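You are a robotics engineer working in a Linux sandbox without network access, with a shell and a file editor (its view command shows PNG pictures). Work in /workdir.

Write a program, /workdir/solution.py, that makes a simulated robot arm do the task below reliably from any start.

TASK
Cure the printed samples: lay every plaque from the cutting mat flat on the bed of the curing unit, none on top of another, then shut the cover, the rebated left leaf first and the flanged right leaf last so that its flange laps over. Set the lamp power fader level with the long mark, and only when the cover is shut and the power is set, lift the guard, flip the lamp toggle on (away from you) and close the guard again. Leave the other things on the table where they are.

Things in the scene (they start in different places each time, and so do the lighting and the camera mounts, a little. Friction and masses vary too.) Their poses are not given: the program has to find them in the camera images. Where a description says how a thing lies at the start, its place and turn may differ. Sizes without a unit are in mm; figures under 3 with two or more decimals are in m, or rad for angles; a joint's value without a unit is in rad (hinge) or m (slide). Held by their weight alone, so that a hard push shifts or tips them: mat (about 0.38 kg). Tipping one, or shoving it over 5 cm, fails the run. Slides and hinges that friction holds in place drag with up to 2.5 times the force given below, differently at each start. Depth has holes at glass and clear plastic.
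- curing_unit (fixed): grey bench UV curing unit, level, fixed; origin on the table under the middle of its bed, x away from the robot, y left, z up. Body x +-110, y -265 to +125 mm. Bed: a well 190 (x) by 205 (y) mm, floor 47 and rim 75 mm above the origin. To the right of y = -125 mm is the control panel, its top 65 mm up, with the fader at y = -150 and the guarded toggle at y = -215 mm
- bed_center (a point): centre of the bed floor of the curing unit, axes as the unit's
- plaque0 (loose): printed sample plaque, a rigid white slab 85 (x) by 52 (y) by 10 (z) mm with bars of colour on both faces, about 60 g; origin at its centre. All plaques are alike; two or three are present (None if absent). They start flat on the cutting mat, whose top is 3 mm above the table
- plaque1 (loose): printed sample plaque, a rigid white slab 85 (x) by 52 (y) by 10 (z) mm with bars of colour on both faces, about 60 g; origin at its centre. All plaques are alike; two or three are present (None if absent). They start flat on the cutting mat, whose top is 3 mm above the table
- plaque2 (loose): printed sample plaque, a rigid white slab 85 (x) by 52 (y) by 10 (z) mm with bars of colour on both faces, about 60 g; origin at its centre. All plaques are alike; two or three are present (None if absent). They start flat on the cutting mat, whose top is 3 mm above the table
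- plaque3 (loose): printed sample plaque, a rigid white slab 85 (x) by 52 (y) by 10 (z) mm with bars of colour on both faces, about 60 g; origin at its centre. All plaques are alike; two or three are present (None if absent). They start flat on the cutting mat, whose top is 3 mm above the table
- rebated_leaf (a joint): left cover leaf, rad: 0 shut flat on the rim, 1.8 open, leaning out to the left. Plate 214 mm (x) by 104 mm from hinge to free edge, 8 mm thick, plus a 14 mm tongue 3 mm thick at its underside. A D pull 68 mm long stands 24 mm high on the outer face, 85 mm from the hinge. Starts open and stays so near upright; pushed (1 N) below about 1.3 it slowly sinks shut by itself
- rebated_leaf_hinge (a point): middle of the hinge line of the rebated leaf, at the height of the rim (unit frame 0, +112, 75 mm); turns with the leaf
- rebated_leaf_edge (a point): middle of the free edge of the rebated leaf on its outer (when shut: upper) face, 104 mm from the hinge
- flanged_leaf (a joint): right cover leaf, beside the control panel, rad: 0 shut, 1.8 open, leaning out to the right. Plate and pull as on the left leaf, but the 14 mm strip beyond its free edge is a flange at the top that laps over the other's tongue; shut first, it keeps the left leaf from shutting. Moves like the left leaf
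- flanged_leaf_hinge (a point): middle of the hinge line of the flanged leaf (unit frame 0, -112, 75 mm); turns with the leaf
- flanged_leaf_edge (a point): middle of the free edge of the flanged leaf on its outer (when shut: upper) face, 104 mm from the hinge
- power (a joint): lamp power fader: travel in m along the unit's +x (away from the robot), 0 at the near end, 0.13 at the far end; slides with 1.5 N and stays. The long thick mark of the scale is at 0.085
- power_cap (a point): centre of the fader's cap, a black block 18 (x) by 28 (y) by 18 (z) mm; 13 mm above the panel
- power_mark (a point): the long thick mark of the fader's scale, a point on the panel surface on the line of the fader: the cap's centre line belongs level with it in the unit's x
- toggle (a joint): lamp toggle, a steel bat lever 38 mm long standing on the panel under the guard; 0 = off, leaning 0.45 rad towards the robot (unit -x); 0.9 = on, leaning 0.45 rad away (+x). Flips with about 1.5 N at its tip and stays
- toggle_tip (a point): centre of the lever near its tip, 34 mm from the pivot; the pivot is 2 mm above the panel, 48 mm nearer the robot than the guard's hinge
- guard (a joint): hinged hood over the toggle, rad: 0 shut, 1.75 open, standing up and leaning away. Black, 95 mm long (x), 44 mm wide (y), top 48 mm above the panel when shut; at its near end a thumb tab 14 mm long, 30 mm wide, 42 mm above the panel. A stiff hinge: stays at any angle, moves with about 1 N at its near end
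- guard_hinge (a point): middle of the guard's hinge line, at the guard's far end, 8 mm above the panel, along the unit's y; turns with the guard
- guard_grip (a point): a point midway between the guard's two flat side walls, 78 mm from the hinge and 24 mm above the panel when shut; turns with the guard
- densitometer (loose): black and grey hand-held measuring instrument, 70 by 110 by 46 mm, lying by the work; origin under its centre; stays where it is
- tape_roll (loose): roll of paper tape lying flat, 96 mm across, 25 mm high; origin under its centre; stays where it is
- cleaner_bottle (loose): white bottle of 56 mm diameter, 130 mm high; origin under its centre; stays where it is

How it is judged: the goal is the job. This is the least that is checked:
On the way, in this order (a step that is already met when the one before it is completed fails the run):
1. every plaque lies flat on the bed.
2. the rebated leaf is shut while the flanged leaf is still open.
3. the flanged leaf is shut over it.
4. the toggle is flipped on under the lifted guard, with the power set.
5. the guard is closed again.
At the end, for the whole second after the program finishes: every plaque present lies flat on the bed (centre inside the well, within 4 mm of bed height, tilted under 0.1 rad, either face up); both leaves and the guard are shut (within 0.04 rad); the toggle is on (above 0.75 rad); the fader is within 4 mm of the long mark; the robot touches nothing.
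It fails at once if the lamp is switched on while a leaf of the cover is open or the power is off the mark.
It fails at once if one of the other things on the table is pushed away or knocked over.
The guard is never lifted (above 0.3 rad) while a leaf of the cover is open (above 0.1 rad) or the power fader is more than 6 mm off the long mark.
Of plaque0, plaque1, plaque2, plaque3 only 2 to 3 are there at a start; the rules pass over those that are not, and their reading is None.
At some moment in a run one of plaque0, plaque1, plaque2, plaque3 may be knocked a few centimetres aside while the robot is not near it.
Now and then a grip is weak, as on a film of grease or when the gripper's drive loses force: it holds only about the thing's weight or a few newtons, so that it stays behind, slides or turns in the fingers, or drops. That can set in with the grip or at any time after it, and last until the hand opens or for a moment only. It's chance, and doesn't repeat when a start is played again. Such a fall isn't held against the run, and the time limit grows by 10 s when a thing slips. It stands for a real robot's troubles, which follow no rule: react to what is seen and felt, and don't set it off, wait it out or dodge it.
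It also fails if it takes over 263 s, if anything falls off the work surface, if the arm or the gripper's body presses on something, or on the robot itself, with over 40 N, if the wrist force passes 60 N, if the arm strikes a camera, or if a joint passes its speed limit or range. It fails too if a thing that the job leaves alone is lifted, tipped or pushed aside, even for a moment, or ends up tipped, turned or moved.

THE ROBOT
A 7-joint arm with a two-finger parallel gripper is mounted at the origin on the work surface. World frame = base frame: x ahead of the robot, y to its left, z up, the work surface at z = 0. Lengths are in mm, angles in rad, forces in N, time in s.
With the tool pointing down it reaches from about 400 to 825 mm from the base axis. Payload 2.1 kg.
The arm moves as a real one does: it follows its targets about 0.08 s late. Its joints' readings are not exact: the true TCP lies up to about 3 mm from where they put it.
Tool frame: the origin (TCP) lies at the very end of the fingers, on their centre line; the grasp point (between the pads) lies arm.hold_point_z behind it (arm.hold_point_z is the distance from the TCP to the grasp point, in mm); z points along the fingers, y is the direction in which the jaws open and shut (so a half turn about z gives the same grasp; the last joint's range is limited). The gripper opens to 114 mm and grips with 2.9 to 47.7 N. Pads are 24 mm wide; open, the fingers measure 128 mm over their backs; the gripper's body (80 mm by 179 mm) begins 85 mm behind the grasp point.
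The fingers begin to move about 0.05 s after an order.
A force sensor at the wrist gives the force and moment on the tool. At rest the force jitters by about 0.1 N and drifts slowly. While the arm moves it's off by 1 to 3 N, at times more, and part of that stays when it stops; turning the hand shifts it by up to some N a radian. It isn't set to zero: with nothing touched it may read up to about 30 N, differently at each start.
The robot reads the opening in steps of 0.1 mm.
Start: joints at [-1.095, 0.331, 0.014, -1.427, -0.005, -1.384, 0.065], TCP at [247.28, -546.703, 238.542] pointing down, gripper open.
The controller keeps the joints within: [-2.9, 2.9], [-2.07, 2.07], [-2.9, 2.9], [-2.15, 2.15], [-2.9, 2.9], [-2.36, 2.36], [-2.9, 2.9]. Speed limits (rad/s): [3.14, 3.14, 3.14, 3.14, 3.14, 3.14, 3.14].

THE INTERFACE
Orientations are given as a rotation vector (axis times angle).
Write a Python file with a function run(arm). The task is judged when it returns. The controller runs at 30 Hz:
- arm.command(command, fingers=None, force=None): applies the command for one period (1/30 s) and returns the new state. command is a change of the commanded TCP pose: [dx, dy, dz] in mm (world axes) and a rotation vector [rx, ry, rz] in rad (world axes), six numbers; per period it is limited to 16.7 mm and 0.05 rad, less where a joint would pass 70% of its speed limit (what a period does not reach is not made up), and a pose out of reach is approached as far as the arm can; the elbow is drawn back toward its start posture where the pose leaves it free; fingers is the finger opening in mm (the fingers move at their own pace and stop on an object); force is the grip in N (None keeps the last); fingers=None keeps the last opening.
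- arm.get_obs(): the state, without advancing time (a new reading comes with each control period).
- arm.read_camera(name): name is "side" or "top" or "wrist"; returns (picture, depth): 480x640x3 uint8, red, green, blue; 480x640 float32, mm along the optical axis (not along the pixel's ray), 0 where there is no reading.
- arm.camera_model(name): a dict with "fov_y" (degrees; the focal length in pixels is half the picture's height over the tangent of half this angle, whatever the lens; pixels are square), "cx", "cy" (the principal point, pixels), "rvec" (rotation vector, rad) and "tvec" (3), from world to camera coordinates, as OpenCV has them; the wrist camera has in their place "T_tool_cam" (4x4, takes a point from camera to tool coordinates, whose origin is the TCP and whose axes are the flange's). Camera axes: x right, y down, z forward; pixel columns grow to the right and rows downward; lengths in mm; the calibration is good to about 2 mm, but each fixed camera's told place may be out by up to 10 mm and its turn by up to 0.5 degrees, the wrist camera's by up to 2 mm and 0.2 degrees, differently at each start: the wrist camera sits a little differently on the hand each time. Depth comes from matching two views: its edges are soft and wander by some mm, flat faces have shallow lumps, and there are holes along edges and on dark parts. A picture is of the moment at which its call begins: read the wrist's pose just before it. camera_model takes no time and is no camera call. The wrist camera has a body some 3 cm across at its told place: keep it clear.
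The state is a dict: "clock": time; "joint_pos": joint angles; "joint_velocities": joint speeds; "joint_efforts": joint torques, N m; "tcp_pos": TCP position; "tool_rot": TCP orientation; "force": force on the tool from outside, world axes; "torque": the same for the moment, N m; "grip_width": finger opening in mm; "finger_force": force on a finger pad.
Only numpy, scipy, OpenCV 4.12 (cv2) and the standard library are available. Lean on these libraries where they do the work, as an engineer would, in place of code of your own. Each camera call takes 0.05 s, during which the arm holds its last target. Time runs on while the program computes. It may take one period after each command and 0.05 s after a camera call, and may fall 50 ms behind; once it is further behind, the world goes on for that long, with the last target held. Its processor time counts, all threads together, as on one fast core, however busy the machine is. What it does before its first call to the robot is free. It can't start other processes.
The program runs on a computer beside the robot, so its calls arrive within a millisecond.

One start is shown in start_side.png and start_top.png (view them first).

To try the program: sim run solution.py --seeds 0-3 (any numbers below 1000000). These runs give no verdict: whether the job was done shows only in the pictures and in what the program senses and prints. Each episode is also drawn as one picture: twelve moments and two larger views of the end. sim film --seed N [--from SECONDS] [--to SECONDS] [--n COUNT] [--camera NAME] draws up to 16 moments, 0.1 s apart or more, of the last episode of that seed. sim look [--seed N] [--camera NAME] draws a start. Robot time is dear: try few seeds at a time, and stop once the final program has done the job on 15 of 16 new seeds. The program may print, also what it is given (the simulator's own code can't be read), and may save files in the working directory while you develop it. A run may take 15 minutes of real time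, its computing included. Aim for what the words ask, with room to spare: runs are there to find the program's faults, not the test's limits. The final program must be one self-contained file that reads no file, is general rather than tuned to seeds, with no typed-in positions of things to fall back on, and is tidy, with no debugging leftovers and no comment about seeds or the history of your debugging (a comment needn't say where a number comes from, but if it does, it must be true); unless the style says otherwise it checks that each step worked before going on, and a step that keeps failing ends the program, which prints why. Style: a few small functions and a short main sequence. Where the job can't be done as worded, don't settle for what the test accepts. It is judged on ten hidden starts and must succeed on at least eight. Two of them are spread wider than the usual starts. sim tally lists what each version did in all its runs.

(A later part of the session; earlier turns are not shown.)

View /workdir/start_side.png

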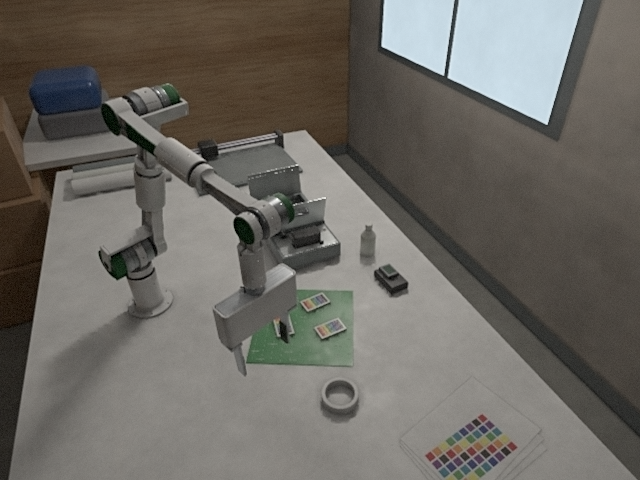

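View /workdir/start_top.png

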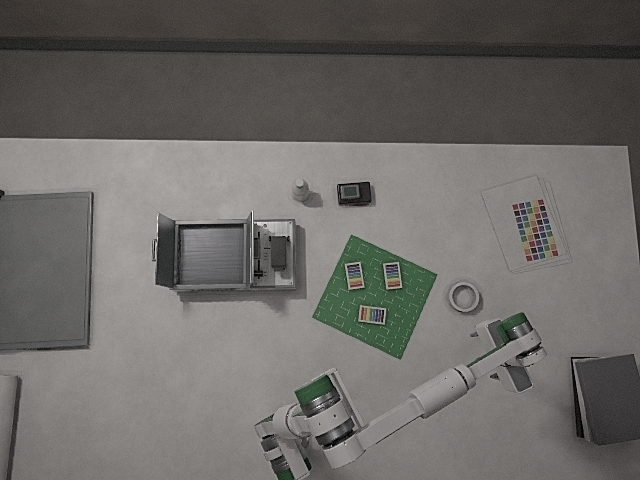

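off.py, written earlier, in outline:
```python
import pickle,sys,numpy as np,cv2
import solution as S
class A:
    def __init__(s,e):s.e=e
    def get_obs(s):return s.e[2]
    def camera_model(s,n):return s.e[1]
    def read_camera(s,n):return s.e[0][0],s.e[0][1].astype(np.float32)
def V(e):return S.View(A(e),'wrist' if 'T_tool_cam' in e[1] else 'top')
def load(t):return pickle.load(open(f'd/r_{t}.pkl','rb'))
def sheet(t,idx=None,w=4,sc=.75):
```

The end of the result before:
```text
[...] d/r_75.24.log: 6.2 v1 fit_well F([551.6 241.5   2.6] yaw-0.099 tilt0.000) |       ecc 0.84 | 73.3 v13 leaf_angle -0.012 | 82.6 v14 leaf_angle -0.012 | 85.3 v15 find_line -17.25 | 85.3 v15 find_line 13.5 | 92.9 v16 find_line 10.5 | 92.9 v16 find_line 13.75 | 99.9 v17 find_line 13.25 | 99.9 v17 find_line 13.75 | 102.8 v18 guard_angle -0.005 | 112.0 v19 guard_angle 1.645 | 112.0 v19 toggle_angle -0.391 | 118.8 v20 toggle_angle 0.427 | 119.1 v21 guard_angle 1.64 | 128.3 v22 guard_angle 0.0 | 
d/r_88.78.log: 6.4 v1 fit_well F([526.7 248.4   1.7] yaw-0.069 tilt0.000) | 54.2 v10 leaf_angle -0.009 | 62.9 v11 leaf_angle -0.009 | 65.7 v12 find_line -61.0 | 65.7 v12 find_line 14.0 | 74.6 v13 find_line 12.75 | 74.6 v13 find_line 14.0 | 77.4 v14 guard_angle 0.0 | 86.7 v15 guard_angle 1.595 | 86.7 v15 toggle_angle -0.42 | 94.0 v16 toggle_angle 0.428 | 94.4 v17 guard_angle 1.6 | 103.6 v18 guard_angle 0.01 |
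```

```bash
cd /workdir; cat > slips.py <<'E'
from off import *
import glob
for p in sorted(glob.glob('d/r_*.pkl')):
    T=np.array(pickle.load(open(p,'rb'))['trace']);w,f=T[:,10],T[:,11];ev=[]
    for i in range(3,len(T)-3):
        if f[i-1]>6 and f[i]<.6*f[i-1] and w[i+2]<w[i-1]+.6 and w[i-1]>10 and not(ev and T[i,0]-ev[-1][0]<1):ev.append((round(T[i,0],1),round(w[i-1]),round(T[i,3])))
    print(p,np.array(ev).tolist())
E
python3 slips.py; grep -E '^(1[0-9]|2[0-9]|4[0-9]|5[0-9]|6[0-9]|7[0-9])\.' d/r_102.25.log | cut -c1-200;  grep -E '^(1[0-9]|2[0-9])\.' d/r_106.78.log | cut -c1-200
cat > ends.py <<'E'
import cv2,sys,numpy as np
ims=[]
for p in sys.argv[1:]:
    im=cv2.imread(p);ims.append(cv2.resize(im[675:],None,fx=.75,fy=.75,interpolation=3));cv2.putText(ims[-1],p[5:],(5,350),0,.6,(0,0,255),2)
if len(ims)%2:ims.append(ims[0]*0)
cv2.imwrite('m.png',np.vstack([np.hstack(ims[i:i+2]) for i in range(0,len(ims),2)]))
E
python3 ends.py pics/film_24_*; sim film --seed 14 --from 54 --to 62 --n 8 --camera wrist
```

View /workdir/m.png

View /workdir/pics/part_6_14.png

```text
d/r_102.25.pkl [[18.4, 52.0, 210.0]]
d/r_106.78.pkl [[17.2, 52.0, 42.0]]
d/r_67.96.pkl [[53.0, 52.0, 66.0]]
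d/r_69.46.pkl []
d/r_75.24.pkl []
d/r_88.78.pkl []
11.2 v3 find_plaques [F([ 529.1 -442.5   11.6] yaw0.554 tilt0.003), F([ 503.7 -336.8   11.6] yaw-0.034 tilt0.016), F([ 371.7 -289.4   11.7] yaw-1.499 tilt0.005)] w113.6 ff0.0
11.2 v3 plan_grasp G(7.6 t0 s0 o72 a0 p0) w113.6 ff0.0
11.2 v3 plan_grasp G(7.3 t0 s0 o72 a0 p0) w113.6 ff0.0
11.2 v3 plan_grasp G(7.0 t0 s0 o72 a0 p0) w113.6 ff0.0
15.2 v4 find_plaques [F([ 502.6 -338.9   13.7] yaw-0.036 tilt0.009), F([ 527.9 -444.6   13.3] yaw0.552 tilt0.006)] w72.0 ff0.0
17.7 v4 pick True w51.7 ff30.0
23.4   contact lim5 short by [ 0.   0.  -3.9]
23.4 v4 lower True w51.4 ff30.0
26.7 v5 find_plaques [F([594.9 102.1  56.7] yaw1.671 tilt0.008)] w113.6 ff0.0
26.8 v5 place_on_bed F([679.3 104.4  57.4] yaw1.664 tilt0.000) w113.6 ff0.0
29.5 v6 find_plaques [F([ 503.1 -337.9   12. ] yaw-0.035 tilt0.009), F([ 371.1 -290.5   12.2] yaw-1.500 tilt0.016)] w113.6 ff0.0
29.5 v6 plan_grasp G(7.4 t0 s0 o72 a0 p0) w113.6 ff0.0
29.5 v6 plan_grasp G(6.9 t0 s0 o72 a0 p0) w113.6 ff0.0
41.1 v7 lower True w51.7 ff30.0
43.9 v8 find_plaques [F([594.9 102.1  56.8] yaw1.672 tilt0.006), F([678.5 104.1  56.6] yaw1.666 tilt0.014)] w113.6 ff0.0
43.9 v8 place_on_bed F([586.5 194.2  57.4] yaw1.664 tilt0.000) w113.6 ff0.0
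47.6 v9 find_plaques [F([ 371.7 -289.4   11.7] yaw-1.498 tilt0.010)] w113.6 ff0.0
47.7 v9 plan_grasp G(7.0 t0 s0 o72 a0 p0) w113.6 ff0.0
51.0 v10 find_plaques [F([ 372.5 -289.2   12.6] yaw-1.502 tilt0.011)] w72.0 ff0.0
53.6 v10 pick True w51.7 ff30.0
61.3   contact lim5 short by [ 0.   0.  -9.1]
61.3 v10 lower False w51.7 ff30.0
61.3 v10 place_on_mat F([ 448.9 -397.3   13. ] yaw0.000 tilt0.000) w51.7 ff30.0
67.3 v10 lower True w51.7 ff30.0
72.0 v11 find_plaques [F([565.6 129.5  57.1] yaw1.668 tilt0.002), F([678.6 104.1  57. ] yaw1.666 tilt0.006)] w113.6 ff0.0
72.0 v11 place_on_bed F([670.2 201.9  57.4] yaw1.664 tilt0.000) w113.6 ff0.0
74.7 v12 find_plaques [F([ 447.5 -394.7   11.9] yaw0.005 tilt0.003)] w113.6 ff0.0
74.7 v12 plan_grasp G(7.5 t0 s0 o72 a0 p0) w113.6 ff0.0
78.0 v13 find_plaques [F([ 447.4 -394.5   12.8] yaw0.003 tilt0.013)] w72.0 ff0.0
10.9 v3 find_plaques [F([ 468.9 -353.9    8.8] yaw-1.419 tilt0.001), F([ 358.6 -408.4    8.4] yaw-2.594 tilt0.011), F([ 430.1 -237.2    8.8] yaw-2.932 tilt0.002)] w113.6 ff0.0
10.9 v3 plan_grasp G(7.1 t0 s0 o72 a0 p0) w113.6 ff0.0
10.9 v3 plan_grasp G(7.6 t2 s0 o72 a0 p0) w113.6 ff0.0
10.9 v3 plan_grasp G(7.6 t2 s0 o72 a0 p0) w113.6 ff0.0
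14.8 v4 find_plaques [F([ 356.1 -409.6   10.8] yaw-2.592 tilt0.004)] w72.0 ff0.0
17.4 v4 pick True w51.6 ff30.0
23.3   contact lim5 short by [ 0.   0.  -4.7]
23.3 v4 lower True w51.6 ff30.0
26.6 v5 find_plaques [F([519.3 169.1  54.2] yaw-1.634 tilt0.003)] w113.6 ff0.0
26.6 v5 place_on_bed F([606.3 157.9  54.8] yaw1.498 tilt0.000) w113.6 ff0.0
29.3 v6 find_plaques [F([ 427.1 -239.1    9.3] yaw-2.932 tilt0.005), F([ 510.6 -363.4    8.9] yaw-1.416 tilt0.016)] w113.6 ff0.0
29.4 v6 plan_grasp G(7.6 t2 s0 o72 a0 p0) w113.6 ff0.0
29.4 v6 plan_grasp G(7.0 t0 s0 o72 a0 p0) w113.6 ff0.0
picture: /workdir/pics/part_6_14.png
```

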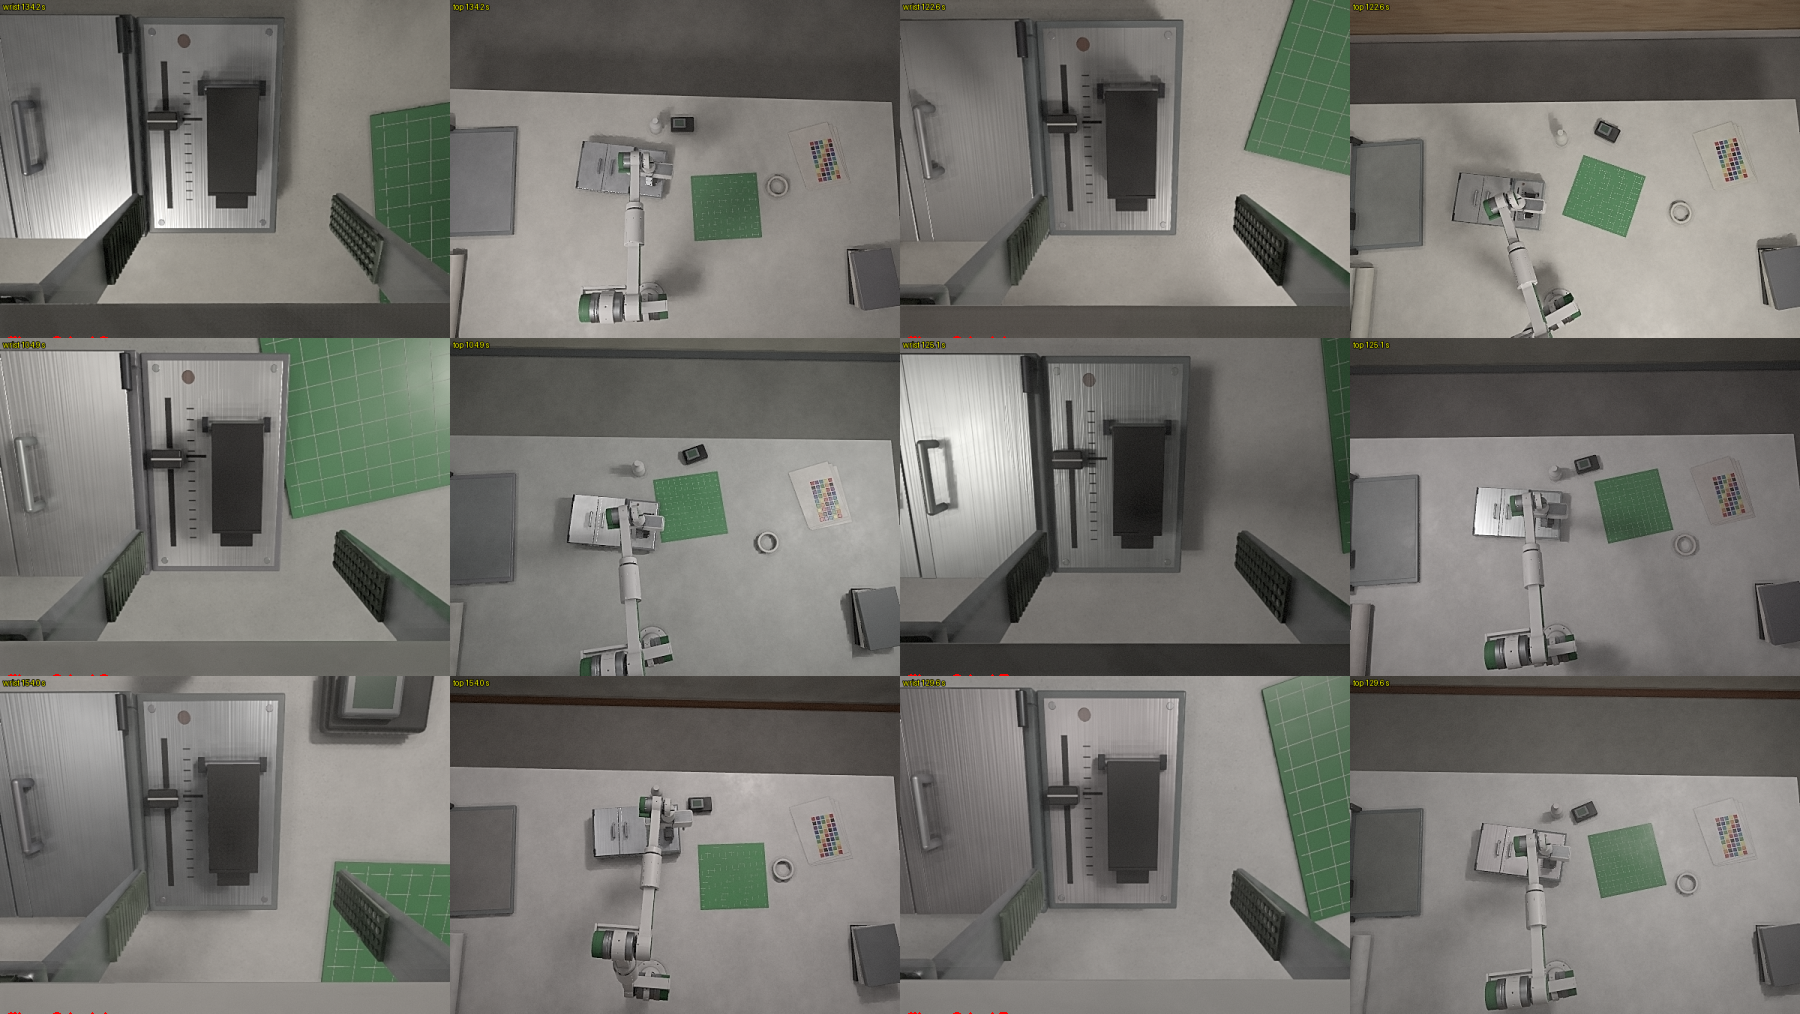

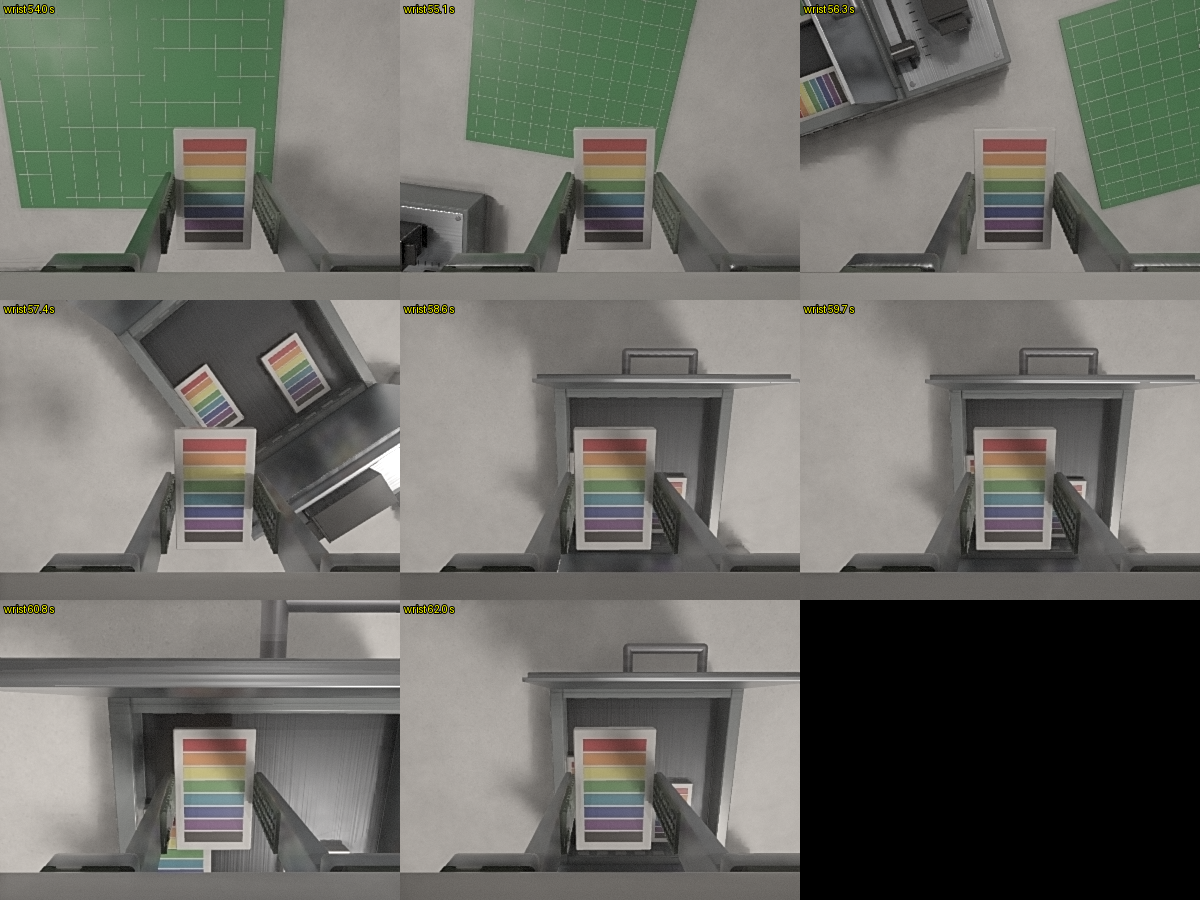

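```bash
cd /workdir; python3 -c "
from off import *
import glob
for p in glob.glob('d/r_*.pkl')+glob.glob('old/r_*.pkl'):
  try:L=pickle.load(open(p,'rb'))
  except:continue
  if 'views' not in L:continue
  T=np.array(L['trace']);F=T[T[:,3]>225,7:10];m=L['views'][1][1]
  c=[]
  e=[l for l in L['log'] if 'find_line' in l]
  if e:
    v=V(L['views'][int(e[0].split()[1][1:])]);a=[l for l in L['log'] if 'fit_panel' in l][0];import re
    o=list(map(float,re.search(r'\[(.*)\]',a)[1].split()));u=S.Frame.level(o,float(re.search(r'yaw(\S+)',a)[1]))
    for yr,z,sg in(((-161,-139),87,1),((-182,-177),65,-1)):
      xs=np.arange(-80,70,.25);st=v.sample(v.grey,u.world(S.grid(xs,np.linspace(*yr,15),[z])[:,:,0]));pr=sg*np.log(cv2.blur(np.median(st,axis=1),(1,5)).ravel()+10);k=pr[16:-16]-np.maximum(pr[:-32],pr[32:]);i=k.argmax();b=k[i];k[max(0,i-12):i+12]=-9;c+=[round(float(b),2),round(float(k.max()),2)]
  print(p,m['T_tool_cam'][:3,3].round(),round(m['fov_y']),np.ptp(F,axis=0).round(),c)
"
for s in $(seq 100 129); do sim look --seed $s --camera top; done | awk '{print $2}' > looks.txt; python3 -c "
import cv2,numpy as np
ims=[cv2.imread(l.strip()) for l in open('looks.txt')];o=[]
for im in ims:
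  h,s,v=cv2.split(cv2.cvtColor(cv2.GaussianBlur(im,(3,3),0),cv2.COLOR_BGR2HSV));g=((h>40)&(h<90)&(s>45));o.append((int(g.sum()),int(np.median(s[g]))))
print(o)
ims=[i[120:400,90:510] for i in ims]
cv2.imwrite('m.png',np.vstack([np.hstack(ims[i:i+5]) for i in range(0,30,5)]))"
```

View /workdir/m.png

```text
d/r_67.96.pkl [  70.   -9. -179.] 56 [8. 6. 5.] [0.82, 0.01, 0.92, 0.03]
d/r_75.24.pkl [  70.   -9. -179.] 56 [6. 8. 5.] [0.86, 0.01, 0.85, 0.04]
d/r_106.78.pkl [  70.   -9. -179.] 56 [7. 6. 6.] [0.87, 0.11, 0.99, 0.02]
d/r_69.46.pkl [  70.   -9. -179.] 56 [6. 7. 6.] [0.94, 0.07, 1.17, 0.03]
d/r_88.78.pkl [  70.   -9. -179.] 56 [6. 5. 4.] [1.03, 0.18, 1.37, 0.03]
d/r_102.25.pkl [  70.   -9. -179.] 56 [6. 6. 6.] [1.02, 0.11, 0.65, 0.05]
old/r_88.05.pkl [  70.   -9. -179.] 56 [6. 8. 6.] []
old/r_102.77.pkl [  70.   -9. -179.] 56 [8. 7. 6.] []
old/r_83.29.pkl [  70.   -9. -179.] 56 [7. 8. 5.] []
old/r_89.49.pkl [  70.   -9. -179.] 56 [11. 14.  7.] []
old/r_76.28.pkl [  70.   -9. -179.] 56 [9. 8. 5.] []
old/r_61.92.pkl [  70.   -9. -179.] 56 [10. 11.  6.] []
[(8009, 65), (8932, 65), (7455, 57), (9039, 74), (8526, 69), (9116, 80), (8846, 77), (9001, 81), (8154, 71), (8542, 67), (8121, 68), (8753, 73), (9039, 83), (8691, 70), (8889, 82), (8967, 81), (7336, 55), (8632, 77), (8923, 81), (9504, 75), (8439, 76), (8335, 75), (8291, 65), (8544, 76), (8504, 74), (7831, 65), (8597, 72), (8474, 68), (9044, 78), (8721, 82)]
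```

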